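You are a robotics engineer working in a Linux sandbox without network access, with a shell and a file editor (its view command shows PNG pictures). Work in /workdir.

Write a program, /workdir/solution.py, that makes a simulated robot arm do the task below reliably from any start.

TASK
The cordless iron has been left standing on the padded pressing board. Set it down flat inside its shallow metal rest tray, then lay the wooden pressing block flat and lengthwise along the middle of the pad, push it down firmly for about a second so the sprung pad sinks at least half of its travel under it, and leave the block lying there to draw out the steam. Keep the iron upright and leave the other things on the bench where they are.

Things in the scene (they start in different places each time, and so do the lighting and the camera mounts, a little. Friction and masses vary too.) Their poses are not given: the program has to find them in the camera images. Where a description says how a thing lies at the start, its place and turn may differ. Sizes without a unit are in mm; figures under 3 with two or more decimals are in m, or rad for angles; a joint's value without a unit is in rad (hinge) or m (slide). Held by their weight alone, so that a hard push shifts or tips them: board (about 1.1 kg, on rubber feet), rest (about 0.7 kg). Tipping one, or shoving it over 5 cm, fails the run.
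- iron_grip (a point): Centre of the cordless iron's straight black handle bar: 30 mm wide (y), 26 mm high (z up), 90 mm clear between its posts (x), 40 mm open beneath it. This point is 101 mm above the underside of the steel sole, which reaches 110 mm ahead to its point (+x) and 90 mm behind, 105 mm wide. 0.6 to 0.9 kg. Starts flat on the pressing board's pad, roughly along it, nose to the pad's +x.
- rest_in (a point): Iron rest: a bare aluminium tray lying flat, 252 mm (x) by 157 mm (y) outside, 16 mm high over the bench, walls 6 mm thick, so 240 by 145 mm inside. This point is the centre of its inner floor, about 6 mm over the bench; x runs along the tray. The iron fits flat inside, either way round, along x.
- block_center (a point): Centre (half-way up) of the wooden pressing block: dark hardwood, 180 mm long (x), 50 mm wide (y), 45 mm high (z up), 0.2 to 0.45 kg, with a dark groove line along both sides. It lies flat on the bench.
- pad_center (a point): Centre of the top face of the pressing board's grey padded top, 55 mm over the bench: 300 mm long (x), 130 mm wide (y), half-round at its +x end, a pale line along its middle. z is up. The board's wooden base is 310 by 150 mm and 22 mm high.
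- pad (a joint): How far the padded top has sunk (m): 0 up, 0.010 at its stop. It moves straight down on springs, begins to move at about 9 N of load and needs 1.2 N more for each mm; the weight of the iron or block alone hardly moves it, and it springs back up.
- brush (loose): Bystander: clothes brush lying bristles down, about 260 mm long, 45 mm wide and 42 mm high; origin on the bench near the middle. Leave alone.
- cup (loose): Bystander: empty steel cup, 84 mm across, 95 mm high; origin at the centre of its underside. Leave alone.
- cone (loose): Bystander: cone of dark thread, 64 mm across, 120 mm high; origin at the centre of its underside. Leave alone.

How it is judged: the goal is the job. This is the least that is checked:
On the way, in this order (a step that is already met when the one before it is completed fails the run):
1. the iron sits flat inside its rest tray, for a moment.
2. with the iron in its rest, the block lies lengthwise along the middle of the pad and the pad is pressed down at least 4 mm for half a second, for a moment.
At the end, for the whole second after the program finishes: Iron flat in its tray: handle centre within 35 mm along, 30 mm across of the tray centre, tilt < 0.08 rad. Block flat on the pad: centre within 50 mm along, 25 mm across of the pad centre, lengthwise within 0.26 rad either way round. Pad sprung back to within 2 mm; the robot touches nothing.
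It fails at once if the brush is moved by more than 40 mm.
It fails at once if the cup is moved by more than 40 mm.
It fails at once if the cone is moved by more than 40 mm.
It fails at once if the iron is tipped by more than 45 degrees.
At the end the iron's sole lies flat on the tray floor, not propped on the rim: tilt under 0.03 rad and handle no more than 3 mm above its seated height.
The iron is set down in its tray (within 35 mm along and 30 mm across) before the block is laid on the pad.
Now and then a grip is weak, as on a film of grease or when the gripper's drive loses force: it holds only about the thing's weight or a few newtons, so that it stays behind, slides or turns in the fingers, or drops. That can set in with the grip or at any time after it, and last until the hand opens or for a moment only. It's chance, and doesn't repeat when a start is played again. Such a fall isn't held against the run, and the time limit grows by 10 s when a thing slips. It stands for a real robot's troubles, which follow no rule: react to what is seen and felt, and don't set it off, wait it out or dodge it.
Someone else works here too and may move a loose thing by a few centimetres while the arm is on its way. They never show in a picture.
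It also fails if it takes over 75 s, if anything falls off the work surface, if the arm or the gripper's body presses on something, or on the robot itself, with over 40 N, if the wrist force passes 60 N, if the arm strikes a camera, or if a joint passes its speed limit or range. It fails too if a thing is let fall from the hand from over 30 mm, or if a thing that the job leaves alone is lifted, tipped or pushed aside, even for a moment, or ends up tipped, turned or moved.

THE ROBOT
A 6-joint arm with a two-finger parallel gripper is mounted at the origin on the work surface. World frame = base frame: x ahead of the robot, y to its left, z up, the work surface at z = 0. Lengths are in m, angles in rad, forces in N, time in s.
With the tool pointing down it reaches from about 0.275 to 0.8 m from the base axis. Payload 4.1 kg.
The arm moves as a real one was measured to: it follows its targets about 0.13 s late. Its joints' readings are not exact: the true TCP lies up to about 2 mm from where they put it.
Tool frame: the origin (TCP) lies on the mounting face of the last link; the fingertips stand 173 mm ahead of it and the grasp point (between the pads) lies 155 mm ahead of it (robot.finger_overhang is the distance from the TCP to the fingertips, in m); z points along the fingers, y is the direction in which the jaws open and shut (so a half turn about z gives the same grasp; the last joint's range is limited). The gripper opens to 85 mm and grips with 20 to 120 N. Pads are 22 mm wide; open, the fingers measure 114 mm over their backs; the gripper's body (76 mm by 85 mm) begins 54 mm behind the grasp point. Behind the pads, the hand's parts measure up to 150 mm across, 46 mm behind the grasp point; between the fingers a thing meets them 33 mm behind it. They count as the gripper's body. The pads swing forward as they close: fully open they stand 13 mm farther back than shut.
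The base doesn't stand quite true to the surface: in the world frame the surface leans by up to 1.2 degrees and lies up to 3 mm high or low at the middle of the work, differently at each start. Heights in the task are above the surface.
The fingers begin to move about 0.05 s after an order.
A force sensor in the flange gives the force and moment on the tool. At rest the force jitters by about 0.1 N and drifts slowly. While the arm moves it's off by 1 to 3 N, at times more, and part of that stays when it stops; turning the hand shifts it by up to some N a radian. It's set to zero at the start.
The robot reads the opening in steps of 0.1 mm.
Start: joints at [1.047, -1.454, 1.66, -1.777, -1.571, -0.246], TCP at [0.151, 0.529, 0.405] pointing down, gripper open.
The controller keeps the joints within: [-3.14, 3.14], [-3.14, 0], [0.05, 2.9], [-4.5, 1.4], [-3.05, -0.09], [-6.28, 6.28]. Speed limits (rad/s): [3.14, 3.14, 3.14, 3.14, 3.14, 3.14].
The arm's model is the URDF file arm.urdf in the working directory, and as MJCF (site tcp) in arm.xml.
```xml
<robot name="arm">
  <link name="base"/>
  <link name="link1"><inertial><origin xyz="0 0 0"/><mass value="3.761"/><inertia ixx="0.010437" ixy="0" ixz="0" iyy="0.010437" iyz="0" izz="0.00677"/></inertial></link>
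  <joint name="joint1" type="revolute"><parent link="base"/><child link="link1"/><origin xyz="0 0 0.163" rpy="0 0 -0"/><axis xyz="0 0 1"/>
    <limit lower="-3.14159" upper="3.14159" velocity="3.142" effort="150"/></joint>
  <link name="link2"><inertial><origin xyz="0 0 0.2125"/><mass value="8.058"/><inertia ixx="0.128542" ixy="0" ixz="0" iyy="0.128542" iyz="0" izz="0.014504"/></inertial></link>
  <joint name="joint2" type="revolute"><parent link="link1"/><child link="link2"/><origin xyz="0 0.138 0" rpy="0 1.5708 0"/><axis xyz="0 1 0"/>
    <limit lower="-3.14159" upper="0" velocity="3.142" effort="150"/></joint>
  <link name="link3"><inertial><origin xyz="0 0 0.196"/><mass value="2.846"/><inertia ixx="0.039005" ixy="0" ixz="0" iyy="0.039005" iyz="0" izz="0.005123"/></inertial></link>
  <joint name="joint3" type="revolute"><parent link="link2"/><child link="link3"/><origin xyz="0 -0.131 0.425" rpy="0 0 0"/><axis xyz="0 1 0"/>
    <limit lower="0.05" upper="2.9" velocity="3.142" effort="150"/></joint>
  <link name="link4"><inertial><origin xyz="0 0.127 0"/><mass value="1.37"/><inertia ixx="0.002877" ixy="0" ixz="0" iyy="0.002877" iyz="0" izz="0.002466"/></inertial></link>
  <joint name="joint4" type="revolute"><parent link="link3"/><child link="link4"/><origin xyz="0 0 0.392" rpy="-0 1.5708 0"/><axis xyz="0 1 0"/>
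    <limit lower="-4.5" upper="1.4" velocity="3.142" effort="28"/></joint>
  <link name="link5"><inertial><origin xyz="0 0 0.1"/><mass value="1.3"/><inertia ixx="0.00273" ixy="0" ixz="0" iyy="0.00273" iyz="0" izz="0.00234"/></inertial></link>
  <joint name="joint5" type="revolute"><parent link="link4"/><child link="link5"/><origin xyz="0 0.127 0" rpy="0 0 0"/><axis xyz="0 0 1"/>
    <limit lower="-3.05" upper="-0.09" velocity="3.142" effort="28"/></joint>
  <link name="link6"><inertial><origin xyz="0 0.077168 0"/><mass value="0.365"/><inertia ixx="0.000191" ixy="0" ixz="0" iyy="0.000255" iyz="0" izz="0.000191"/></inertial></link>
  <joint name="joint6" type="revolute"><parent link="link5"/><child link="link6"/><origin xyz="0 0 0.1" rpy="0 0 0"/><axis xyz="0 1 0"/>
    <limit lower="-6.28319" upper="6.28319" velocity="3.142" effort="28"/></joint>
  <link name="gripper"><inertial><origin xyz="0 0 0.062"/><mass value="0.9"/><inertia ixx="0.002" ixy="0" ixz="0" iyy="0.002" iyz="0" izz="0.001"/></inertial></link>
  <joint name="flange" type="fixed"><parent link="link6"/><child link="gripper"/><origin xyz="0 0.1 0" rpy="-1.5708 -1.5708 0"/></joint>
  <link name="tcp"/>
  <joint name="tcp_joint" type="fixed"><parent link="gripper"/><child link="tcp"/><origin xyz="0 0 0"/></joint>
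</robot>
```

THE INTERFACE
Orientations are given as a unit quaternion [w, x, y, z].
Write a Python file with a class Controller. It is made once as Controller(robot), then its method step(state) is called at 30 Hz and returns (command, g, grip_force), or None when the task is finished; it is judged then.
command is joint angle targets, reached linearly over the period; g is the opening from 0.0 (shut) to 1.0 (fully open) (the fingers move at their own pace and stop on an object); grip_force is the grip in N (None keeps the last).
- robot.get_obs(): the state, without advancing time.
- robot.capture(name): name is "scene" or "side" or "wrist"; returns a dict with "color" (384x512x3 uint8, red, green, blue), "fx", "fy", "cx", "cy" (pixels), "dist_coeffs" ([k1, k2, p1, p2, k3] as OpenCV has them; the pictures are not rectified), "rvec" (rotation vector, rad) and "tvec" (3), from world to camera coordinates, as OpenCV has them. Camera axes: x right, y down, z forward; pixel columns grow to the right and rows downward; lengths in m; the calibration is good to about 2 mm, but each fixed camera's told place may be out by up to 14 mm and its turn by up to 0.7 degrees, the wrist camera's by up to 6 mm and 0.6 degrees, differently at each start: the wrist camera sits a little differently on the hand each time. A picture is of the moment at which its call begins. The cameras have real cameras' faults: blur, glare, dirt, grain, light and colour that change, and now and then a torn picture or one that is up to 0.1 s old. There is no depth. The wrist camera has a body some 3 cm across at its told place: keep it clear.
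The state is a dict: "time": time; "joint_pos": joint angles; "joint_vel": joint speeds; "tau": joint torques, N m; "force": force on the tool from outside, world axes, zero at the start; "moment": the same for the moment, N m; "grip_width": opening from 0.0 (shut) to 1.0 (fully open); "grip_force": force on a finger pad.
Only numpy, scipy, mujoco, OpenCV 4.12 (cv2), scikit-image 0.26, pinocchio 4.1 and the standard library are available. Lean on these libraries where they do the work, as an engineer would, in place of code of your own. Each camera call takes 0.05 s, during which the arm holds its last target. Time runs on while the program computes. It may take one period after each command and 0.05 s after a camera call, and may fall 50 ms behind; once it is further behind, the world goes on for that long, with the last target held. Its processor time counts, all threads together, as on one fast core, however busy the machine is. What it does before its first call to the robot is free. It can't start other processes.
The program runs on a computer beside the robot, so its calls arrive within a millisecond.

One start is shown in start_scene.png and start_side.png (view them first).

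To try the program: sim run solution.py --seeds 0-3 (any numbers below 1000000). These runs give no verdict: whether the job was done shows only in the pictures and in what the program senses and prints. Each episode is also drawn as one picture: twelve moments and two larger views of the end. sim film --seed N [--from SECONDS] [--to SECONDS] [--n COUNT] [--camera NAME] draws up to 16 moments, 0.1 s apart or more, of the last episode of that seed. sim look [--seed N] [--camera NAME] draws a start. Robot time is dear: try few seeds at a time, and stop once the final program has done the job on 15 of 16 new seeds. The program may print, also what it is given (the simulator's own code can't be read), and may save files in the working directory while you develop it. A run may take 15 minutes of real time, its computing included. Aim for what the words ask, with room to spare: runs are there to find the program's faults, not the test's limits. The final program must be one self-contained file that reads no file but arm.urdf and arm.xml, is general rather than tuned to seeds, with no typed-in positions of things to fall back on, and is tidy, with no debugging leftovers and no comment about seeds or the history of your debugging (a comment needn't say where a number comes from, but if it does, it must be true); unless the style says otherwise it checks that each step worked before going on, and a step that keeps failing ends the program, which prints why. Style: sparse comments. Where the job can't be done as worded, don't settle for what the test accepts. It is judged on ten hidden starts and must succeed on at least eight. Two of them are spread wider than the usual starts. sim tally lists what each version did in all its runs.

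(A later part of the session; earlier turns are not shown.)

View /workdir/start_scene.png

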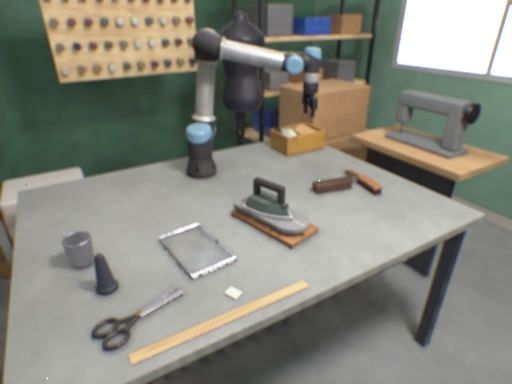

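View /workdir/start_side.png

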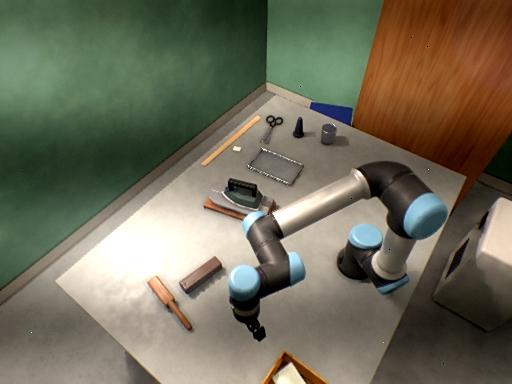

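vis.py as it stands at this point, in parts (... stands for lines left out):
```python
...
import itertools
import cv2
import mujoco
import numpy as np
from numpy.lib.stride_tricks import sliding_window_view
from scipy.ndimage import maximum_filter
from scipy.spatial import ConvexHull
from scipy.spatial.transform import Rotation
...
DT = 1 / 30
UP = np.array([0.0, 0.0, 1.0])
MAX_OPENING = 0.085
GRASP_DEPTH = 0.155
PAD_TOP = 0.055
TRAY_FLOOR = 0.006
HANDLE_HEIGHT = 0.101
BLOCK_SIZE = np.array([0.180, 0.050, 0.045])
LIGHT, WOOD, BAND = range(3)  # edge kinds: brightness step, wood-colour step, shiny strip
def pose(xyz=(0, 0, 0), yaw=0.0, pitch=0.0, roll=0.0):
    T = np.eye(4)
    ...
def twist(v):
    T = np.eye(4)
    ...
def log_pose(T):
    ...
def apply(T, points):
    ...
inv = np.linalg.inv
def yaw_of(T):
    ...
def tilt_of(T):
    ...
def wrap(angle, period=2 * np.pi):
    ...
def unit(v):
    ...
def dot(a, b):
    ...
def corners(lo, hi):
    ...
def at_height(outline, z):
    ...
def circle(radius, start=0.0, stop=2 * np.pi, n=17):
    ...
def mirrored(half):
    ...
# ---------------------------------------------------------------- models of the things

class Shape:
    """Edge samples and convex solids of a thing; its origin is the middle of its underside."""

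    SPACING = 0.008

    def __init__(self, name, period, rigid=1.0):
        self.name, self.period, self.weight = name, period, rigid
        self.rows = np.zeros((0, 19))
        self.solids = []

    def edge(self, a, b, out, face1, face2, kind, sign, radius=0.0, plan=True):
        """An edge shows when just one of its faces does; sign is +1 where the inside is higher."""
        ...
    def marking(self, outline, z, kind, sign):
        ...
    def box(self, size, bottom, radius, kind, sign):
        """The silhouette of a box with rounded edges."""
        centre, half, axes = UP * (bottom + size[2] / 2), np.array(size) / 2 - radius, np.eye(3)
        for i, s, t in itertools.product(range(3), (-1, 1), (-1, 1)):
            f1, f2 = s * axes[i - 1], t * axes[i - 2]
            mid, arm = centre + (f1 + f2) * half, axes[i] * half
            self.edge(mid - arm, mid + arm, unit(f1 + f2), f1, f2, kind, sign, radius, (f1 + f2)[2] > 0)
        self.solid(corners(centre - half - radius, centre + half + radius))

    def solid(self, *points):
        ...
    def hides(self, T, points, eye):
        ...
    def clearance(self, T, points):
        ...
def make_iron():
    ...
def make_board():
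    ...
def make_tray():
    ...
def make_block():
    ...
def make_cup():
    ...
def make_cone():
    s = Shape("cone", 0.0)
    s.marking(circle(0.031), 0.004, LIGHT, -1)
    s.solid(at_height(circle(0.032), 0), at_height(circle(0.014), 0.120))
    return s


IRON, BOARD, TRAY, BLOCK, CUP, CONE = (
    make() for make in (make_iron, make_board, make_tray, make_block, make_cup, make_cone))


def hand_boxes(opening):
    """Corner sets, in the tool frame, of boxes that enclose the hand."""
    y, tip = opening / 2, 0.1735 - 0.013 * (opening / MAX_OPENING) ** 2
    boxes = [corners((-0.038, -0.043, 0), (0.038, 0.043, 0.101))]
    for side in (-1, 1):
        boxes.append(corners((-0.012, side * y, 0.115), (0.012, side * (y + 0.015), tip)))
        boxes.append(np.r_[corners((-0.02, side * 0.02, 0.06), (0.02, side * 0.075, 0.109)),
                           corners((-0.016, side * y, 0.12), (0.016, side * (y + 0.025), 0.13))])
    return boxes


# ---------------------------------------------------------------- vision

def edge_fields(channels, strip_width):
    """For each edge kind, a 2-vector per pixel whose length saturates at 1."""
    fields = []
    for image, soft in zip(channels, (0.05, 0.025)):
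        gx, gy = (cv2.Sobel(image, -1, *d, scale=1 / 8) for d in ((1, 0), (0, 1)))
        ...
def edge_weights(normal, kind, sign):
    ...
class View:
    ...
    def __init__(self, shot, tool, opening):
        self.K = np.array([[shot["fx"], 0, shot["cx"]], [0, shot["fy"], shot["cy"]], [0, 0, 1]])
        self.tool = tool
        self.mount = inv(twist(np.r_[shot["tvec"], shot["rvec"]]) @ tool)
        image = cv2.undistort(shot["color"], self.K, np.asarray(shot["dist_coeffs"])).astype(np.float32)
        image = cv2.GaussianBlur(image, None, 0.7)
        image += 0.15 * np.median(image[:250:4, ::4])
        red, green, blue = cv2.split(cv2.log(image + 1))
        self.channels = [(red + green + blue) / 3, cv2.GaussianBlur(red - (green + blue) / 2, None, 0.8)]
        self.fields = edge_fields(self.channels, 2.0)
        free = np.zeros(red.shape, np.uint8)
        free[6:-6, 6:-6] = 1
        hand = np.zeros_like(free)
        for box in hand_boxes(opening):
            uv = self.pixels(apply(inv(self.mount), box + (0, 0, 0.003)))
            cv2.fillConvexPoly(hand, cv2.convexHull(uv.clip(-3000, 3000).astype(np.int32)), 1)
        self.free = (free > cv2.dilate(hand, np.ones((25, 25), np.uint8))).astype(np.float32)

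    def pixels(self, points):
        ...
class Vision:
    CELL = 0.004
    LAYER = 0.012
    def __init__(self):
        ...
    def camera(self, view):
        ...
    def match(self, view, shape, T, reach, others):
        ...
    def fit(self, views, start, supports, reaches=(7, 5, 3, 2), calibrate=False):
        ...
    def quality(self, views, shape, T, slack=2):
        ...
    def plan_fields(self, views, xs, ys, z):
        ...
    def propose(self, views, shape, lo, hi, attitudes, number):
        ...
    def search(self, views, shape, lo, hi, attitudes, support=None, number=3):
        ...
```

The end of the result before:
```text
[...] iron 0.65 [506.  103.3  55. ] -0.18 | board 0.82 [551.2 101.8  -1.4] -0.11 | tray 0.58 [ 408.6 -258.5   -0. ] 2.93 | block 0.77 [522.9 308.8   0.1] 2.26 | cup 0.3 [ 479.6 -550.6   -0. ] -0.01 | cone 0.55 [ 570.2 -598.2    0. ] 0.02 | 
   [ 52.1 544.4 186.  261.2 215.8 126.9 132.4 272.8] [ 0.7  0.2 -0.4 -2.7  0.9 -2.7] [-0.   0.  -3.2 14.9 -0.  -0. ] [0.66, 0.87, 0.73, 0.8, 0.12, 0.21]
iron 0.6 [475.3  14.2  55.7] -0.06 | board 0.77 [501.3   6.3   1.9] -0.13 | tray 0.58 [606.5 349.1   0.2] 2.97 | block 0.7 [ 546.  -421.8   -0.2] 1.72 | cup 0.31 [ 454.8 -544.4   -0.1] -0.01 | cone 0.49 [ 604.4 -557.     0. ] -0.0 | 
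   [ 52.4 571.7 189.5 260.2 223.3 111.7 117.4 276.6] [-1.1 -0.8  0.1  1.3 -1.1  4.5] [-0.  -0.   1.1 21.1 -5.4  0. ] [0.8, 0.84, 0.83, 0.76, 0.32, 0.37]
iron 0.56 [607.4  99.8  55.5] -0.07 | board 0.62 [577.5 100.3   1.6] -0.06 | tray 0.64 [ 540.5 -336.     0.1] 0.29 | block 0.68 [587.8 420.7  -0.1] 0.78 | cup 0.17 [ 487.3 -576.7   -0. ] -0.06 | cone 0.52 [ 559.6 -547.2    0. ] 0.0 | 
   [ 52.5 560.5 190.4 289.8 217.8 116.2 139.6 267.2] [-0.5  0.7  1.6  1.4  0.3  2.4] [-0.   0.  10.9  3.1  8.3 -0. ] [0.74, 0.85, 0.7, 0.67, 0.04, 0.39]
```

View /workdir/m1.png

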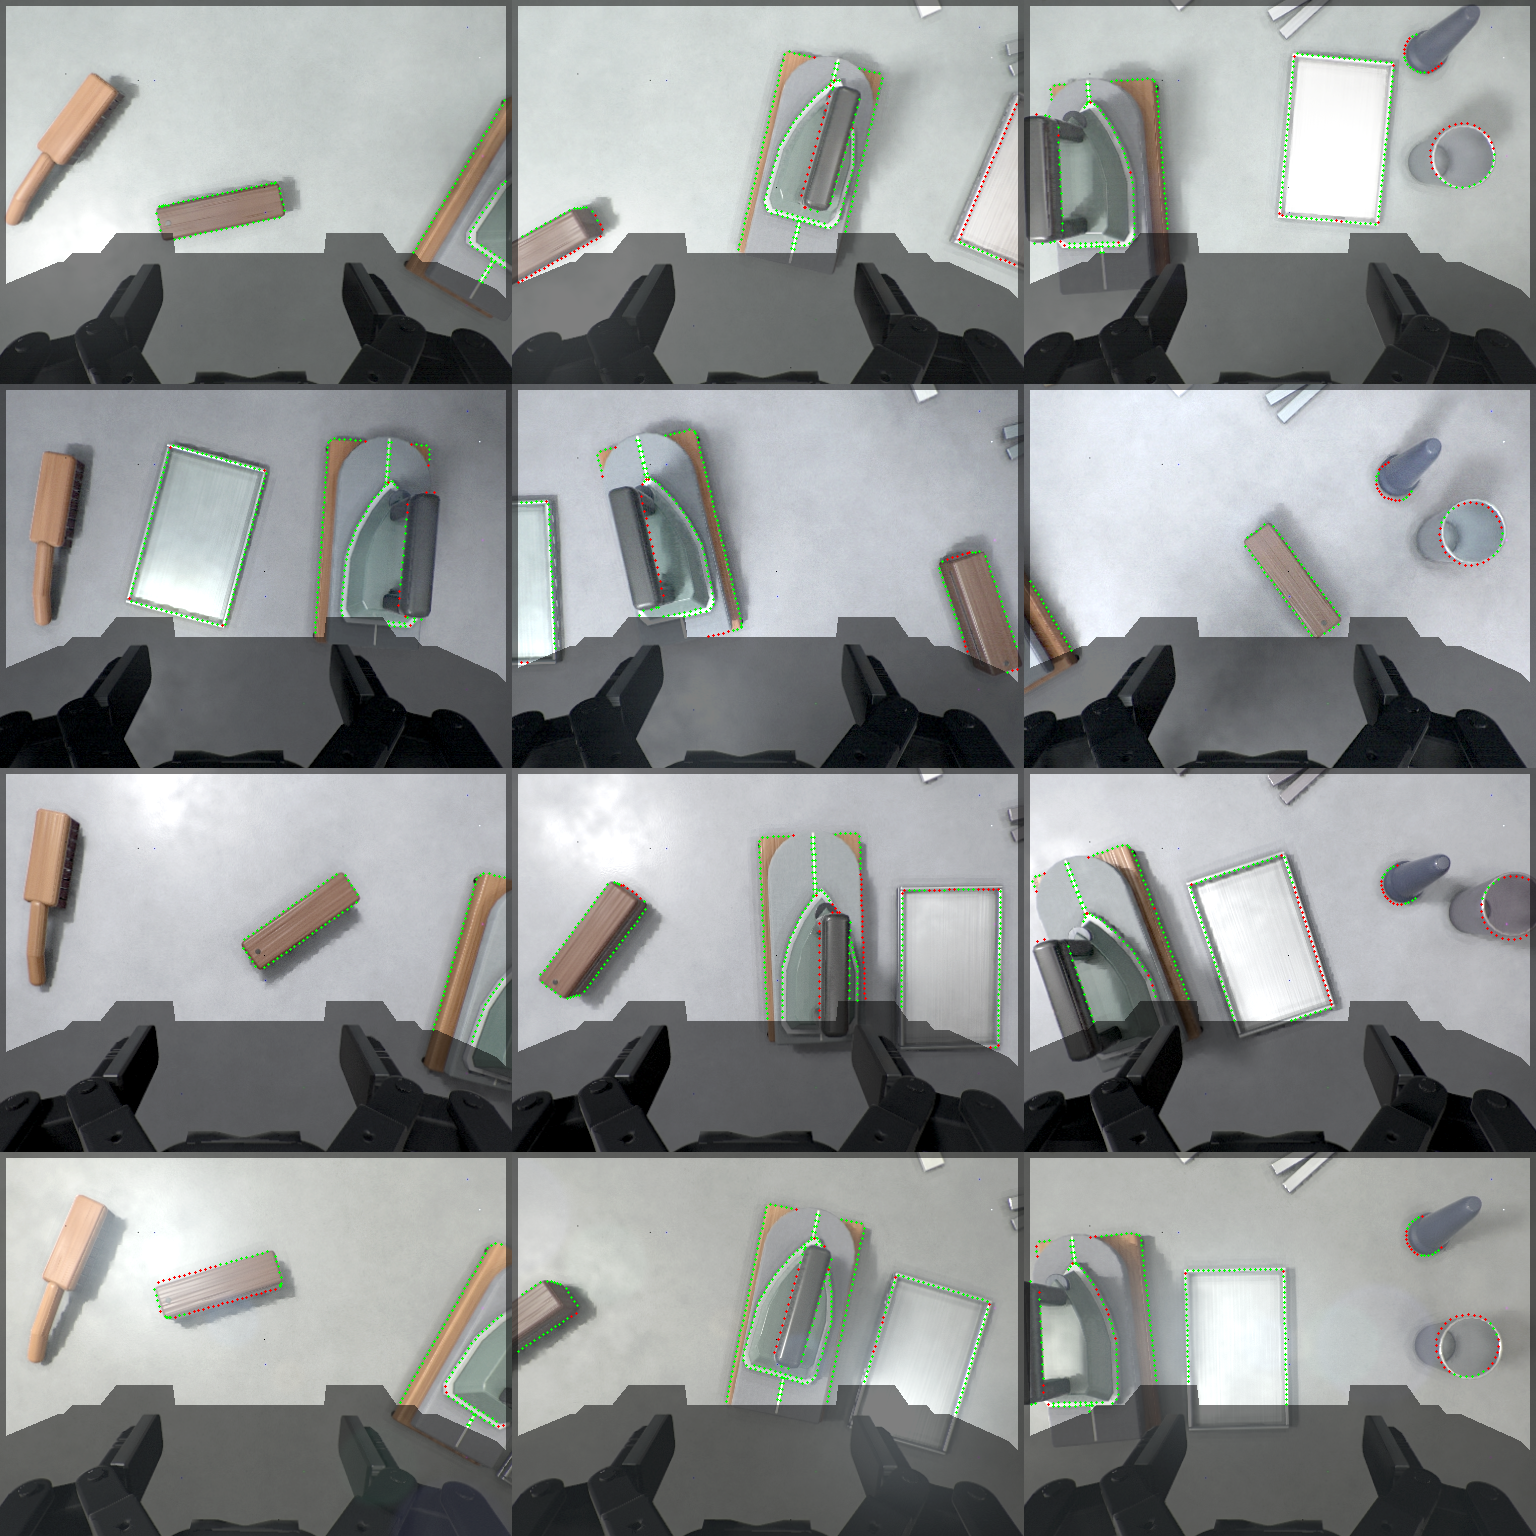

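```bash
cd /workdir; python - <<'E'
s=open('vis.py').read()
s=s.replace("""        self.solid(corners(centre - half - radius, centre + half + radius))
""","""        self.solid(*(corners(centre - half - radius * a, centre + half + radius * a) for a in axes))
""")
s=s.replace("def __init__(self, name, period, rigid=1.0):\n        self.name, self.period, self.weight = name, period, rigid","def __init__(self, name, period, weight=1.0):\n        self.name, self.period, self.weight = name, period, weight")
s=s.replace('''IRON, BOARD, TRAY, BLOCK, CUP, CONE = (
    make() for make in (make_iron, make_board, make_tray, make_block, make_cup, make_cone))
''','''def make_brush():
    s = Shape("brush", 2 * np.pi)
    s.marking(mirrored([(130, 0), (130, 22), (0, 22), (0, 11), (-130, 10)]), 0.035, WOOD, 1)
    s.solid(corners((0, -0.023, 0), (0.13, 0.023, 0.042)))
    s.solid(corners((-0.135, -0.013, 0), (0, 0.013, 0.042)))
    return s


IRON, BOARD, TRAY, BLOCK = make_iron(), make_board(), make_tray(), make_block()
BYSTANDERS = make_brush(), make_cup(), make_cone()
''')
a=s.index("def hand_boxes");b=s.index("# ---------------------------------------------------------------- vision")
s=s[:a]+'''def hand_boxes(opening):
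    """Corner sets, in the tool frame, of boxes that enclose the hand."""
    y, tip = opening / 2, 0.1735 - 0.013 * (opening / MAX_OPENING) ** 2
    boxes = [corners((-0.038, -0.043, 0), (0.038, 0.043, 0.074))]
    for side in (-1, 1):
        boxes.append(corners((-0.011, side * y, 0.115), (0.011, side * (y + 0.015), tip)))
        boxes.append(np.r_[corners((-0.019, side * 0.025, 0.07), (0.019, side * 0.075, 0.095)),
                           corners((-0.019, side * y, 0.11), (0.019, side * (y + 0.032), 0.115))])
    return boxes


'''+s[b:]
s=s.replace("box + (0, 0, 0.003)","box")
open('vis.py','w').write(s)
E
cat > ctl.py <<'E'


# ---------------------------------------------------------------- arm

TOOL_IN_HAND = pose((0, 0, GRASP_DEPTH), roll=np.pi)


def hand_pose(h):
    """h is x, y, z, yaw, pitch, roll of the grasp point; level means that the fingers point down."""
    return pose(h[:3], *h[3:])


def hand_vector(T, near_yaw):
    h = np.r_[T[:3, 3], Rotation.from_matrix(T[:3, :3]).as_euler("ZYX")]
    h[3] = near_yaw + wrap(h[3] - near_yaw)
    return h


def with_height(h, z):
    return np.r_[h[:2], z, h[3:]]


def facing(T, yaw):
    """T, or T turned half round, whichever heads nearer to yaw."""
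    return T if abs(wrap(yaw_of(T) - yaw)) <= np.pi / 2 else T @ pose(yaw=np.pi)


def bearing(T):
    return np.arctan2(T[1, 3], T[0, 3])


def ease(s):
    s = np.clip(s, 0, 1)
    return s ** 3 * (10 - 15 * s + 6 * s * s)


class Kinematics:
    def __init__(self):
        self.model = mujoco.MjModel.from_xml_path("arm.xml")
        self.data = mujoco.MjData(self.model)

    def forward(self, q):
        self.data.qpos[:] = q
        mujoco.mj_kinematics(self.model, self.data)
        T = np.eye(4)
        T[:3, :3], T[:3, 3] = self.data.site_xmat[0].reshape(3, 3), self.data.site_xpos[0]
        return T

    def inverse(self, goal, q):
        J = np.zeros((6, 6))
        for _ in range(20):
            T = self.forward(q)
            error = np.r_[goal[:3, 3] - T[:3, 3], Rotation.from_matrix(goal[:3, :3] @ T[:3, :3].T).as_rotvec()]
            if np.abs(error).max() < 2e-5:
                break
            mujoco.mj_comPos(self.model, self.data)
            mujoco.mj_jacSite(self.model, self.data, J[:3], J[3:], 0)
            q = q + J.T @ np.linalg.solve(J @ J.T + 1e-4 * np.eye(6), error)
            q = np.clip(q, self.model.jnt_range[:, 0] + 0.03, self.model.jnt_range[:, 1] - 0.03)
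        return q


# ---------------------------------------------------------------- task

class Failure(Exception):
    """The job cannot go on."""


class Setback(Exception):
    """This try went wrong; the thing has to be found again."""


SURVEY = [(0.47, 0.33, 0.40, 0.35, -0.25, 0), (0.52, 0.0, 0.40, 0.0, -0.3, 0), (0.47, -0.33, 0.40, -0.35, -0.25, 0)]
WORKSPACE = (0.22, -0.70), (0.88, 0.70)
TRAVEL_HEIGHT = 0.23
GOOD_FIT = 0.45
TRIES = 5
GRIP_POINT = {IRON: HANDLE_HEIGHT - 0.004, BLOCK: 0.029}
TOP = {IRON: HANDLE_HEIGHT + 0.013, BLOCK: BLOCK_SIZE[2]}
WIDTH = {IRON: 0.030, BLOCK: BLOCK_SIZE[1]}
GRIP_FORCE = {IRON: 70.0, BLOCK: 45.0}
GOAL_HEIGHT = {IRON: TRAY_FLOOR, BLOCK: PAD_TOP}
HOLDER = {IRON: TRAY, BLOCK: BOARD}


class Controller:
    def __init__(self, robot):
        self.kin = Kinematics()
        self.vision = Vision()
        self.things = self.vision.things
        self.robot = robot
        self.state = robot.get_obs()
        self.q = np.array(self.state["joint_pos"])
        self.h = hand_vector(self.hand(), 0.0)
        self.opening, self.grip = MAX_OPENING, 40.0
        self.script = self.job()

    def step(self, state):
        self.state = state
        try:
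            next(self.script)
        except StopIteration:
            return None
        except Failure as why:
            print(f"Giving up: {why}")
            return None
        return self.q, self.opening / MAX_OPENING, self.grip

    # sensing

    def hand(self):
        return inv(self.vision.bench) @ self.kin.forward(self.state["joint_pos"]) @ inv(TOOL_IN_HAND)

    def force(self):
        return np.array(self.state["force"])

    def width(self):
        return self.state["grip_width"] * MAX_OPENING

    def picture(self):
        """The median of three shots, which drops a torn or stale one."""
        yield from self.settle()
        shots = [self.robot.capture("wrist") for _ in range(3)]
        a, b, c = (shot["color"] for shot in shots)
        median = np.maximum(np.minimum(a, b), np.minimum(np.maximum(a, b), c))
        self.state = self.robot.get_obs()
        return View({**shots[-1], "color": median}, self.kin.forward(self.state["joint_pos"]), self.width())

    # motion

    def command(self, h):
        self.h = np.array(h, float)
        q = self.kin.inverse(self.vision.bench @ hand_pose(h) @ TOOL_IN_HAND, self.q)
        self.q = self.q + (q - self.q) / max(1.0, np.abs(q - self.q).max() / (2.6 * DT))

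    def halt(self):
        self.command(hand_vector(self.hand(), self.h[3]))

    def wait(self, seconds):
        for _ in range(round(seconds / DT)):
            yield

    def settle(self):
        for _ in range(20):
            if np.abs(self.state["joint_vel"]).max() < 0.012 and np.abs(self.state["joint_pos"] - self.q).max() < 0.003:
                return
            yield

    def path(self, start, goals, pace=1.0):
        """Eased straight legs that overlap a little at the corners."""
        legs = np.diff([start, *goals], axis=0)
        spans = [max(0.1, 1.7 * np.linalg.norm(d[:3]) ** 0.5, 1.0 * np.abs(d[3:]).max() ** 0.5, 0.9 * abs(d[3])) / pace
                 for d in legs]
        begins = np.cumsum([0] + [a - 0.3 * min(a, b) for a, b in zip(spans, spans[1:])])
        times = np.arange(1, np.ceil((begins[-1] + spans[-1]) / DT) + 1) * DT
        return start + ease((times[:, None] - begins) / spans) @ legs

    def move(self, *goals, pace=1.0, limit=20.0, holding=None):
        rest = self.force()
        for h in self.path(self.h, goals, pace):
            self.command(h)
            yield
            self.check_grip(holding)
            if np.linalg.norm(self.force() - rest) > limit:
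                self.halt()
                raise Setback("the hand met an obstacle")

    def travel(self, goal):
        """Move the empty hand over everything on the bench."""
        if np.linalg.norm(goal[:2] - self.h[:2]) < 0.012 and np.abs(goal[3:] - self.h[3:]).max() < 0.1:
            yield from self.move(goal)
            return
        legs = [with_height(self.h, TRAVEL_HEIGHT)] if self.h[2] < TRAVEL_HEIGHT - 0.02 else []
        legs += [with_height(goal, TRAVEL_HEIGHT)] if goal[2] < TRAVEL_HEIGHT - 0.02 else []
        yield from self.move(*legs, goal)

    def feel_down(self, lowest, slow_below, threshold, holding=None):
        """Sink until something pushes back; returns whether it did."""
        yield from self.settle()
        rest, speed = self.force(), 0.0
        while self.h[2] > lowest:
            speed = min(speed + 0.3 * DT, np.clip(0.012 + 4 * (self.h[2] - slow_below), 0.012, 0.06))
            self.command(with_height(self.h, self.h[2] - speed * DT))
            yield
            self.check_grip(holding)
            if self.force()[2] - rest[2] > threshold:
                self.halt()
                return True
        return False

    def set_fingers(self, opening):
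        self.opening = opening
        yield from self.wait(0.2)
        for _ in range(45):
            before = self.width()
            yield from self.wait(2 * DT)
            if abs(self.width() - before) < 0.0003:
                return

    def holds(self, shape):
        return -0.008 < self.width() - WIDTH[shape] < 0.008

    def check_grip(self, shape):
        if shape is not None and self.width() < WIDTH[shape] - 0.012:
            self.things[shape] = self.hand() @ self.in_hand
            raise Setback(f"the {shape.name} slipped out of the fingers")

    # finding things

    def survey(self):
        vision, views = self.vision, []
        for h in SURVEY:
            yield from self.move(np.array(h))
            views.append((yield from self.picture()))
        supports = {IRON: PAD_TOP, BOARD: 0.0, TRAY: 0.0, BLOCK: 0.0}
        for shape in (IRON, BOARD, TRAY, BYSTANDERS[0], BLOCK, *BYSTANDERS[1:]):
            z = supports.get(shape, 0.0)
            (lo, hi), yaws = WORKSPACE, np.arange(0, shape.period + 0.01, 0.1)
            if shape in (IRON, BOARD):
                lo, hi = np.array(lo) + (0.05, 0.2), np.array(hi) - (0.03, 0.2)
            if shape is BOARD:
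                iron = self.things[IRON]
                lo, hi, yaws = iron[:2, 3] - 0.1, iron[:2, 3] + 0.1, yaw_of(iron) + np.arange(-0.6, 0.6, 0.05)
            quality, T = vision.search(views, shape, lo, hi, [pose(UP * z, yaw) for yaw in yaws], z)
            self.note("survey", shape, quality, T)
            if quality > 0.25:
                self.things[shape] = T
            elif shape in supports:
                raise Failure(f"the {shape.name} was not found")
        # A view with the hand turned across reveals how the camera sits on it.
        yield from self.move(self.viewpoint(self.things[BOARD], -1.6, 0.29, 0.0))
        views.append((yield from self.picture()))
        start = {shape: self.things[shape] for shape in supports}
        self.things.update(vision.fit(views, start, supports, (7, 5, 4, 3, 2, 2), calibrate=True))
        for shape in BYSTANDERS:
            if shape in self.things:
                self.things.update(vision.fit(views, {shape: self.things[shape]}, {shape: 0.0}))
        self.h = hand_vector(inv(vision.bench) @ self.kin.forward(self.q) @ inv(TOOL_IN_HAND), self.h[3])
        self.note("cal", None, log_pose(vision.mount_error), log_pose(vision.bench))

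    def viewpoint(self, T, turn, z, side):
        """A level hand pose with T in view, turned from the radial and set off sideways."""
        yaw = bearing(T) + turn
        xy = apply(pose(T[:3, 3], yaw), np.array([0.0, side, 0.0]))[:2]
        return np.r_[unit(xy) * np.clip(np.linalg.norm(xy), 0.34, 0.73), z, yaw, 0, 0]

    def refind(self, views, shape, z, reach=0.07):
        """Search around the last known place for the thing lying flat at height z."""
        T = self.things[shape]
        attitudes = [pose(UP * z, yaw_of(T) + turn) for turn in np.arange(-0.6, 0.61, 0.06)]
        quality, found = self.vision.search(views, shape, T[:2, 3] - reach, T[:2, 3] + reach, attitudes, z, 2)
        self.note("refind", shape, quality, found)
        return quality, found

    def look_flat(self, view, shape):
        """Update the thing's pose if it lies flat near where it is expected."""
        z = self.things[shape][2, 3]
        z = min((0.0, TRAY_FLOOR, PAD_TOP), key=lambda level: abs(level - z))
        quality, T = self.refind([view], shape, z)
        free = self.vision.fit([view], {shape: T}, {})[shape]
        self.note("free", shape, self.vision.quality([view], shape, free), free)
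        if quality < GOOD_FIT or tilt_of(free) > 0.06 or abs(free[2, 3] - z) > 0.009:
            return False
        self.things[shape] = T
        return True

    def look_around(self, shape):
        """Find a thing that may have fallen and lie askew, from two sides."""
        last, views = self.things[shape], []
        turn = np.clip(wrap(self.h[3] - bearing(last)), -0.6, 0.6)
        for side in (-0.07, 0.07):
            yield from self.travel(self.viewpoint(last, turn, 0.30, side))
            views.append((yield from self.picture()))
        del self.things[shape]
        for other in (BOARD, TRAY):
            quality, T = self.refind(views, other, 0.0)
            if quality > GOOD_FIT + 0.1:
                self.things[other] = T
        leans = [(p, r) for p in (0, -0.25, 0.25) for r in ((0, -0.25, 0.25, -0.5, 0.5) if shape is IRON else (0,))]
        tilts = [pose(UP * (0.004 - apply(pose(pitch=p, roll=r), shape.point)[:, 2].min()), 0, p, r) for p, r in leans]
        turns = np.arange(-0.8, 0.81, 0.1) if shape is IRON else np.arange(0, np.pi, 0.1)
        attitudes = [pose(yaw=yaw_of(last) + a) @ T for a in turns for T in (*tilts, pose(UP * PAD_TOP))]
        quality, T = self.vision.search(views, shape, last[:2, 3] - 0.16, last[:2, 3] + 0.16, attitudes, None, 6)
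        T = self.vision.fit(views, {shape: T}, {})[shape]
        self.note("around", shape, quality, T)
        self.things[shape] = T if quality > GOOD_FIT - 0.1 else last
        if quality <= GOOD_FIT - 0.1:
            raise Setback(f"the {shape.name} is not where it was last seen")
        if tilt_of(T) > np.pi / 4:
            raise Failure(f"the {shape.name} has tipped over")

    def look_in_hand(self, view, shape):
        """Update how the thing sits in the fingers; returns how far it has shifted there."""
        hand = self.hand()
        self.things[shape] = hand @ self.in_hand
        starts = [(0, 0), (0.012, 0), (0.024, 0), (0, 0.12), (0, -0.12), (0.01, 0.25), (0.01, -0.25)]
        best = 0.0, None
        for drop, pitch in starts:
            T = hand @ pose(-UP * drop, pitch=pitch) @ self.in_hand
            T = self.vision.fit([view], {shape: T}, {}, (14, 9, 5, 3, 2))[shape]
            best = max(best, (self.vision.quality([view], shape, T), T), key=lambda f: f[0])
            if best[0] > GOOD_FIT + 0.15:
                break
        if best[0] < GOOD_FIT - 0.1:
            self.note("inhand?", shape, best[0], hand)
            return np.inf
        before, self.in_hand = self.in_hand, inv(hand) @ best[1]
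        self.things[shape] = best[1]
        self.note("inhand", shape, best[0], self.in_hand)
        return np.linalg.norm(apply(self.in_hand, shape.point) - apply(before, shape.point), axis=1).max()

    # planning

    def gap(self, points, *ignore):
        return min(shape.clearance(T, points) for shape, T in self.things.items() if shape not in ignore)

    def hand_points(self, opening):
        blend = np.linspace(0, 1, 4)[:, None, None, None]
        points = [(blend * box[:, None] + (1 - blend) * box).reshape(-1, 3) for box in hand_boxes(opening)]
        return apply(TOOL_IN_HAND, np.unique(np.vstack(points).round(4), axis=0))

    def plan_grasp(self, shape):
        """The most central, most open grasp that keeps the hand off the neighbours."""
        T = facing(self.things[shape], bearing(self.things[shape]) if shape is IRON else self.goal_yaw())
        shifts = (0, -0.02, 0.02) if shape is IRON else (0, -0.02, 0.02, -0.04, 0.04)
        options = []
        for opening in (MAX_OPENING, WIDTH[shape] + 0.024, WIDTH[shape] + 0.014):
            points = self.hand_points(opening)
            for shift, rise in itertools.product(shifts, (0, 0.012)):
                grasp = T @ pose((shift, 0, GRIP_POINT[shape] + rise))
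                gap = min(self.gap(apply(grasp, points), shape), 0.012)
                options.append((gap - 0.1 * abs(shift) - 0.2 * rise + 0.08 * opening, gap, opening, grasp))
        _, gap, opening, grasp = max(options, key=lambda option: option[0])
        if gap < 0:
            raise Setback(f"there is no room for the fingers beside the {shape.name}")
        return hand_vector(grasp, bearing(grasp)), opening

    def goal_yaw(self):
        return yaw_of(facing(self.things[BOARD], bearing(self.things[BOARD])))

    def goal(self, shape):
        """The hand pose that sets the held thing down in its place."""
        T = facing(self.things[HOLDER[shape]], yaw_of(self.things[shape]))
        T = T @ pose((-0.010 if shape is IRON else 0.0, 0, GOAL_HEIGHT[shape]))
        return hand_vector(T @ inv(self.in_hand), self.h[3])

    def plan_carry(self, shape):
        """The lowest way over to the goal that clears everything."""
        goal = self.goal(shape)
        load = apply(self.in_hand, shape.point[::2])
        points = np.r_[load, self.hand_points(WIDTH[shape])[::5]]
        lowest = apply(hand_pose(self.h), load)[:, 2].min()
        for level in np.arange(max(lowest, 0.035), 0.2, 0.01):
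            legs = [with_height(self.h, self.h[2] + level - lowest),
                    with_height(goal, goal[2] + max(level - GOAL_HEIGHT[shape], 0.02))]
            way = legs[0] + np.linspace(0, 1, 25)[:, None] * (legs[1] - legs[0])
            if self.gap(np.vstack([apply(hand_pose(h), points) for h in way]), shape) > 0.014:
                break
        return legs

    def in_place(self, shape):
        T = inv(self.things[HOLDER[shape]]) @ self.things[shape]
        self.note("place", shape, 0, T)
        if abs(T[2, 3] - GOAL_HEIGHT[shape]) > 0.005 or tilt_of(T) > 0.04:
            return False
        if shape is IRON:
            return (np.abs(apply(T, shape.point)[:, :2]).max(0) < (0.118, 0.0705)).all()
        return abs(T[0, 3]) < 0.025 and abs(T[1, 3]) < 0.013 and abs(wrap(yaw_of(T), np.pi)) < 0.12

    # handling

    def backed_off(self, grasp, shape, gap):
        """The pose on the approach line with the fingertips `gap` above the thing."""
        back = TOP[shape] - GRIP_POINT[shape] + 0.008 + gap
        return np.r_[grasp[:3] + back * hand_pose(grasp)[:3, 2], grasp[3:]]

    def approach(self, shape):
        """Come down to just above the thing, following it if it has been moved."""
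        grasp, self.opening = self.plan_grasp(shape)
        flat = tilt_of(self.things[shape]) < 0.04
        gaps = [0.08, 0.018] if flat else [0.018]
        yield from self.travel(self.backed_off(grasp, shape, 0.08))
        for _ in range(6):
            yield from self.move(self.backed_off(grasp, shape, gaps[0]))
            view, before = (yield from self.picture()), self.things[shape]
            if not flat:
                T = self.vision.fit([view], {shape: before}, {})[shape]
                if self.vision.quality([view], shape, T) < GOOD_FIT - 0.1:
                    break
                self.things[shape] = T
            elif not self.look_flat(view, shape):
                break
            yaw = grasp[3]
            grasp, self.opening = self.plan_grasp(shape)
            grasp = hand_vector(facing(hand_pose(grasp), yaw), yaw)
            if len(gaps) > 1:
                gaps.pop(0)
            elif np.abs(self.things[shape] - before)[:2, 3].max() < 0.008:
                return grasp
        raise Setback(f"the {shape.name} does not lie as expected")

    def pick(self, shape):
        grasp = yield from self.approach(shape)
        yield from self.move(self.backed_off(grasp, shape, 0.012), grasp, pace=0.5, limit=8.0)
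        yield from self.settle()
        self.grip = GRIP_FORCE[shape]
        yield from self.set_fingers(0.0)
        self.in_hand = inv(self.hand()) @ self.things[shape]
        self.note("grip", shape, self.width(), self.in_hand)
        if not self.holds(shape):
            raise Setback(f"the fingers did not close on the {shape.name}")
        ground = self.h[2]
        yield from self.move(with_height(self.h, ground + 0.018), pace=0.6, limit=30.0, holding=shape)
        if self.look_in_hand((yield from self.picture()), shape) > 0.011:
            yield from self.feel_down(ground - 0.003, self.h[2], 2.5, shape)
            raise Setback(f"the {shape.name} slid in the fingers")

    def place(self, shape):
        holder = HOLDER[shape]
        yield from self.move(*self.plan_carry(shape), holding=shape)
        view = yield from self.picture()
        self.check_grip(shape)
        shifted = self.look_in_hand(view, shape)
        quality, T = self.refind([view], holder, 0.0, 0.06)
        if quality > GOOD_FIT and np.abs(T - self.things[holder])[:2, 3].max() > 0.006:
            self.things[holder] = T
        goal = self.goal(shape)
        yield from self.move(with_height(goal, max(self.h[2], goal[2] + 0.012)), holding=shape)
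        slow_below = goal[2] + (0.008 if shifted < 0.011 else 0.02)
        touched = yield from self.feel_down(goal[2] - 0.012, slow_below, 3.5, shape)
        self.things[shape] = self.hand() @ self.in_hand
        self.note("down", shape, touched, self.things[shape])
        if not touched:
            raise Setback(f"the {shape.name} did not touch down")
        self.things[shape][2, 3] = GOAL_HEIGHT[shape]
        yield from self.let_go(shape)

    def let_go(self, shape):
        self.halt()
        yield from self.set_fingers(max(self.width(), WIDTH[shape] + 0.025))
        yield from self.move(self.backed_off(self.h, shape, 0.08), limit=30.0)
        self.opening = MAX_OPENING

    def transfer(self, shape):
        lost = False
        for _ in range(TRIES):
            try:
                if lost:
                    yield from self.let_go(shape)
                    yield from self.look_around(shape)
                    if self.in_place(shape):
                        return
                yield from self.pick(shape)
                yield from self.place(shape)
                if self.look_flat((yield from self.picture()), shape) and self.in_place(shape):
                    return
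                raise Setback(f"the {shape.name} is not seated")
            except Setback as why:
                print(f"{self.state['time']:.1f} s: {why}")
                lost = True
        raise Failure(f"the {shape.name} could not be put in its place in {TRIES} tries")

    def press(self):
        """Push on the block with shut fingertips; returns whether the pad stayed down for a second."""
        block = facing(self.things[BLOCK], self.h[3])
        reach = self.robot.finger_overhang - GRASP_DEPTH
        contact = hand_vector(block @ pose(UP * (BLOCK_SIZE[2] + reach)), self.h[3])
        self.opening = 0.0
        yield from self.travel(with_height(contact, contact[2] + 0.025))
        yield from self.set_fingers(0.0)
        rest, sunk, loads = self.force()[2], 0.0, [0.0]
        if (yield from self.feel_down(contact[2] - 0.012, contact[2] + 0.007, 4.5)):
            top = self.h[2]
            while self.force()[2] - rest < 19.0 and self.h[2] > top - 0.009:
                self.command(with_height(self.h, self.h[2] - 0.01 * DT))
                yield
            yield from self.wait(0.1)
            loads = []
            for _ in range(round(1.1 / DT)):
                yield
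                loads.append(self.force()[2] - rest)
            sunk = top - self.hand()[2, 3]
            self.note("press", None, np.array([sunk, top - contact[2]]), np.array([min(loads), max(loads)]) / 1000)
        yield from self.move(with_height(contact, contact[2] + 0.09), pace=0.7, limit=40.0)
        self.opening = MAX_OPENING
        return sunk > 0.006 and min(loads) > 12.0

    def job(self):
        try:
            yield from self.survey()
            yield from self.transfer(IRON)
            yield from self.transfer(BLOCK)
            for _ in range(3):
                pressed = yield from self.press()
                yield from self.set_fingers(MAX_OPENING)
                if not (self.look_flat((yield from self.picture()), BLOCK) and self.in_place(BLOCK)):
                    yield from self.transfer(BLOCK)
                elif pressed:
                    print(f"Done after {self.state['time']:.1f} s")
                    return
        except Setback as why:
            raise Failure(why) from why
        raise Failure("the pad could not be pressed down under the block")

    def note(self, *a):
        pass
E
cat > hook.py <<'E'


import pickle, time
np.set_printoptions(precision=1, suppress=True, linewidth=200)
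_Base, _View = Controller, View
SHOTS = []
class View(_View):
    def __init__(s, shot, tool, opening):
        super().__init__(shot, tool, opening); SHOTS.append(dict(shot=shot, tool=tool, opening=opening)); s.i=len(SHOTS)-1
class Controller(_Base):
    def __init__(s, r):
        super().__init__(r); s.log=[]; s.tag=int(abs(r.capture('scene')['tvec'][0])*1e6); print('tag',s.tag)
    def note(s, what, shape, a, b):
        t=f"{s.state['time']:.1f} v{len(SHOTS)-1} {what}"
        if shape is None: print(t, a*1000, b*1000)
        else: print(t, shape.name, f"{a:.3f}", hand_vector(b,0)*1000)
    def step(s, st):
        s.state=st
        s.log.append(np.r_[st['time'], s.h, hand_vector(s.hand(),s.h[3]), st['force'], st['moment'], st['grip_width']*85, st['grip_force']])
        out=super().step(st)
        if SHOTS and SHOTS[-1].get('age',0)<1:
            SHOTS[-1].update(age=1,t=st['time'],things={k.name:v.copy() for k,v in s.things.items()})
        if out is None:
            pickle.dump(dict(shots=SHOTS,log=np.array(s.log),mount=s.vision.mount_error,bench=s.vision.bench),open(f'data/r_{s.tag}.pkl','wb'))
        return out
E
cat vis.py ctl.py hook.py > dev.py; sim run dev.py --seeds 0-1
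```

```text
seed 0: ran (50.53 s, 1.57 s of it while the program computed)
  peaks (forces smoothed over 0.04 s; joint_speed as a share of its limit): {'wrist_N': 8.44, 'joint_speed': 0.82}
  printed:
    tag 243834
    4.2 v2 survey iron 0.603 [ 585.5  -66.8   56.6 -270.5    1.2    0.1]
    4.2 v2 survey board 0.748 [ 579.6  -63.5    1.2 -229.3   -0.4   -1. ]
    4.2 v2 survey tray 0.630 [ 545.1 -410.    -0.1 2740.2   -0.     0.6]
    4.2 v2 survey brush 0.598 [ 460.4  599.5    0.  -354.     0.     0. ]
    4.2 v2 survey block 0.638 [ 451.2  342.8    0.1 2074.7   -0.1    0.4]
    4.2 v2 survey cup 0.497 [ 468.8 -540.6   -0.1    7.    -0.1    0.3]
    4.2 v2 survey cone 0.534 [ 630.4 -581.7    0.    34.2   -0.    -0. ]
    6.3 v3 cal [-2.7 -1.6 -0.7  4.6  8.6  5.8] [-0.  -0.   4.  -1.   0.7  0. ]
    8.1 v4 refind iron 0.656 [ 589.1  -69.    55.1 -279.7   -0.2    0.5]
    8.1 v4 free iron 0.681 [ 588.9  -68.7   58.3 -283.7  -13.2    7.3]
    8.9 v5 refind iron 0.616 [ 588.9  -69.    55.4 -279.9   -0.1   -0.1]
    8.9 v5 free iron 0.677 [ 588.5  -68.6   60.  -284.2   -7.6   -0.6]
    10.5 v5 grip iron 0.029 [ -0.1   0.  -97.2   0.1   0.4  -0.1]
    11.2 v6 inhand iron 0.688 [ -0.8   1.  -93.6  -1.7 -23.9  20.3]
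    12.7 v7 inhand iron 0.360 [-17.8   2.9 -94.5 -35.2 153.8   5.2]
    12.7 v7 refind tray 0.497 [ 546.6 -413.9   -0.1 2740.4   -0.2   -0. ]
    15.4 v7 down iron 1.000 [ 537.5 -409.1   16.  -402.9    1.8    0.6]
    16.8 v8 refind iron 0.185 [ 556.6 -422.8    5.9 -256.6    0.1    0.3]
    16.8 v8 free iron 0.249 [ 556.  -424.9   -0.1 -262.2    3.7  -24.2]
    16.8 s: the iron is not seated
    19.6 v10 refind board 0.874 [ 582.5  -66.    -0.1 -236.2   -0.3    0.3]
    19.6 v10 refind tray 0.685 [ 547.1 -413.2   -0.2 2743.9   -0.2   -0.2]
    19.6 v10 around iron 0.360 [ 545.5 -441.4   11.6 -385.2  -43.3 -263.7]
    19.6 v10 place iron 0.000 [   -9.4    26.6    11.8 -3129.1   -43.4  -263.9]
    23.0 v11 grip iron 0.033 [ -0.5  -0.1 -97.6   0.1   1.3  -0.2]
    23.7 v12 inhand? iron 0.321 [ 548.7 -418.6  112.4 -366.1  -44.8 -275.4]
    25.1 s: the iron slid in the fingers
    28.4 v14 refind board 0.835 [ 582.4  -66.1   -0.  -236.6   -0.2    0.2]
    28.4 v14 refind tray 0.662 [ 547.5 -413.2   -0.2 2740.6    0.    -0.1]
    28.4 v14 around iron 0.395 [ 545.8 -443.5    2.3 -408.2  -66.7 -250.4]
    28.4 v14 place iron 0.000 [ -10.3   28.5    2.5 3134.3  -66.7 -250.5]
    33.4 v17 grip iron 0.031 [ -0.3  -0.1 -97.4  -0.    0.9  -0.2]
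    34.2 v18 inhand? iron 0.319 [ 547.  -420.6  102.  -366.7   -5.7 -192.8]
    35.6 s: the iron slid in the fingers
    38.8 v20 refind board 0.844 [ 582.4  -66.1   -0.  -236.6   -0.2    0.2]
    38.8 v20 refind tray 0.668 [ 547.4 -413.    -0.1 2741.1   -0.2   -0.2]
    38.8 v20 around iron 0.378 [ 545.  -443.     4.7 -421.8  -61.2 -242.1]
    38.8 v20 place iron 0.000 [  -9.5   28.5    4.8 3120.3  -61.3 -242.3]
    40.6 s: the iron does not lie as expected
    43.5 v23 refind board 0.838 [ 582.4  -66.3   -0.  -236.2   -0.2    0.2]
    43.5 v23 refind tray 0.642 [ 547.3 -413.3   -0.2 2740.2   -0.1   -0.2]
    43.5 v23 around iron 0.381 [ 543.6 -442.1    2.3 -409.2  -41.4 -232.7]
    43.5 v23 place iron 0.000 [  -7.8   27.9    2.5 3133.9  -41.5 -232.9]
    47.0 v24 grip iron 0.031 [ -0.4  -0.1 -97.4  -0.    1.   -0.2]
    47.8 v25 inhand? iron 0.332 [ 546.6 -421.4  103.6 -349.7 -108.5 -203.6]
    49.2 s: the iron slid in the fingers
    Giving up: the iron could not be put in its place in 5 tries
seed 1: ran (54.59 s, 1.79 s of it while the program computed)
  peaks (forces smoothed over 0.04 s; joint_speed as a share of its limit): {'wrist_N': 11.68, 'joint_speed': 0.82}
  printed:
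    tag 256594
    4.2 v2 survey iron 0.672 [567.9 140.3  55.  210.3   0.3  -0.6]
    4.2 v2 survey board 0.776 [589.7 147.6   0.2 229.7   3.1  -0.3]
    4.2 v2 survey tray 0.753 [526.2 405.5   0.3  31.    0.2  -0.8]
    4.2 v2 survey brush 0.570 [451.1 607.9   0.  120.3  -0.1   0. ]
    4.2 v2 survey block 0.730 [ 480.4 -318.7   -0.1  338.1   -0.     0.5]
    4.2 v2 survey cup 0.569 [ 476.6 -555.2   -0.1    4.3   -0.     0.3]
    4.2 v2 survey cone 0.511 [ 585.8 -522.2    0.    26.1   -0.    -0. ]
    6.3 v3 cal [ 3.6 -1.3  1.6  4.9  2.9  3. ] [-0.   0.   2.6  1.  10.5 -0. ]
    8.2 v4 refind iron 0.683 [570.6 135.9  55.1 213.2  -0.5   1.4]
    8.2 v4 free iron 0.701 [570.4 136.   58.9 211.   -7.7   6.9]
    9.0 v5 refind iron 0.594 [570.2 135.7  55.2 213.1  -1.2   2.1]
    9.0 v5 free iron 0.681 [570.  135.9  59.6 210.8  -6.3  11.7]
    10.6 v5 grip iron 0.029 [ -0.    0.1 -97.1   0.1   0.2   0.1]
    11.3 v6 inhand iron 0.642 [ -0.4   0.6 -91.8   1.   -0.1   7. ]
    12.7 v7 inhand iron 0.351 [-29.6  -4.8 -84.8  76.7 300.2  -1.1]
    12.7 v7 refind tray 0.291 [532.9 399.1  -0.   16.9  -0.1  -0. ]
    14.6 v7 down iron 1.000 [521.8 401.1  34.4  31.1   1.4  -1.3]
    15.9 v8 refind iron 0.226 [ 539.8  389.5    6.  -342.6    0.1   -0.3]
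    15.9 v8 free iron 0.277 [ 542.5  387.4   15.1 -347.5   -4.4  -19.6]
    15.9 s: the iron is not seated
    18.8 v10 refind board 0.893 [595.9 143.   -0.2 229.6  -0.1  -0.8]
    18.8 v10 refind tray 0.700 [530.6 403.7   0.2  32.9   0.7   0.3]
    18.8 v10 around iron 0.442 [ 548.1  374.    11.4  -45.   -71.3 -298.4]
    18.8 v10 place iron 0.000 [  16.5  -30.2   11.3  -77.9  -72.1 -298.6]
    22.3 v11 grip iron 0.032 [ -0.2  -0.2 -97.5   0.1   0.8  -0.9]
    23.0 v12 inhand iron 0.518 [ -2.5   0.4 -90.2   8.3  33.2 -10.2]
    24.2 v13 inhand iron 0.380 [-27.2  -3.2 -76.   18.2 298.5 -41.4]
    24.2 v13 refind tray 0.293 [532.6 400.8  -0.   36.7  -0.1   0. ]
    25.7 v13 down iron 1.000 [520.1 403.   26.3  32.9   2.8  -0.7]
    27.0 v14 refind iron 0.251 [529.5 382.4   6.  -57.4   0.    0.6]
    27.0 v14 free iron 0.289 [528.6 384.3  -0.9 -46.1  79.7  39.9]
    27.0 s: the iron is not seated
    29.9 v16 refind board 0.894 [595.8 143.   -0.2 229.5  -0.2  -0.7]
    29.9 v16 refind tray 0.734 [531.1 403.6   0.2  33.2   0.8   0.2]
    29.9 v16 around iron 0.481 [545.4 430.4   7.    9.5 -73.9 269.1]
    29.9 v16 place iron 0.000 [ 15.1  26.4   6.8 -23.7 -74.7 268.9]
    33.4 v17 grip iron 0.032 [ -0.3  -0.  -97.4  -0.2   0.9   0.1]
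    34.1 v18 inhand? iron 0.347 [538.  405.6 111.2 -16.8 -91.5 261.3]
    35.7 s: the iron slid in the fingers
    38.8 v20 refind board 0.889 [595.1 142.7  -0.4 229.3  -0.1  -1. ]
    38.8 v20 refind tray 0.719 [532.  403.6  -0.1  35.5   0.2  -0. ]
    38.8 v20 around iron 0.530 [ 539.5  376.3    4.7    1.4  -21.1 -261.3]
    38.8 v20 place iron 0.000 [   6.6  -27.6    4.9  -34.   -21.2 -261.3]
    42.2 v21 grip iron 0.032 [ -0.3  -0.1 -97.5   0.2   0.8  -0.7]
    43.0 v22 inhand iron 0.381 [  19.5    7.  -103.4   23.  -191.5   71.3]
    44.5 s: the iron slid in the fingers
    47.6 v24 refind board 0.886 [595.1 142.6  -0.4 228.8  -0.   -1.8]
    47.6 v24 refind tray 0.787 [531.  403.4   0.1  33.5   0.8   0.3]
    47.6 v24 around iron 0.388 [ 539.6  373.2    8.6  -18.1  -27.3 -297.1]
    47.6 v24 place iron 0.000 [   7.6  -30.5    8.5  -51.7  -28.1 -297.4]
    51.1 v25 grip iron 0.033 [ -0.3  -0.1 -97.6   0.2   0.9  -0.9]
    51.9 v26 inhand iron 0.381 [  26.2   12.  -108.3   17.8 -260.3  112.1]
    53.3 s: the iron slid in the fingers
    Giving up: the iron could not be put in its place in 5 tries
seed 0 drawn, picture: /workdir/pics/film_12_0.png
seed 1 drawn, picture: /workdir/pics/film_12_1.png
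2 run
```

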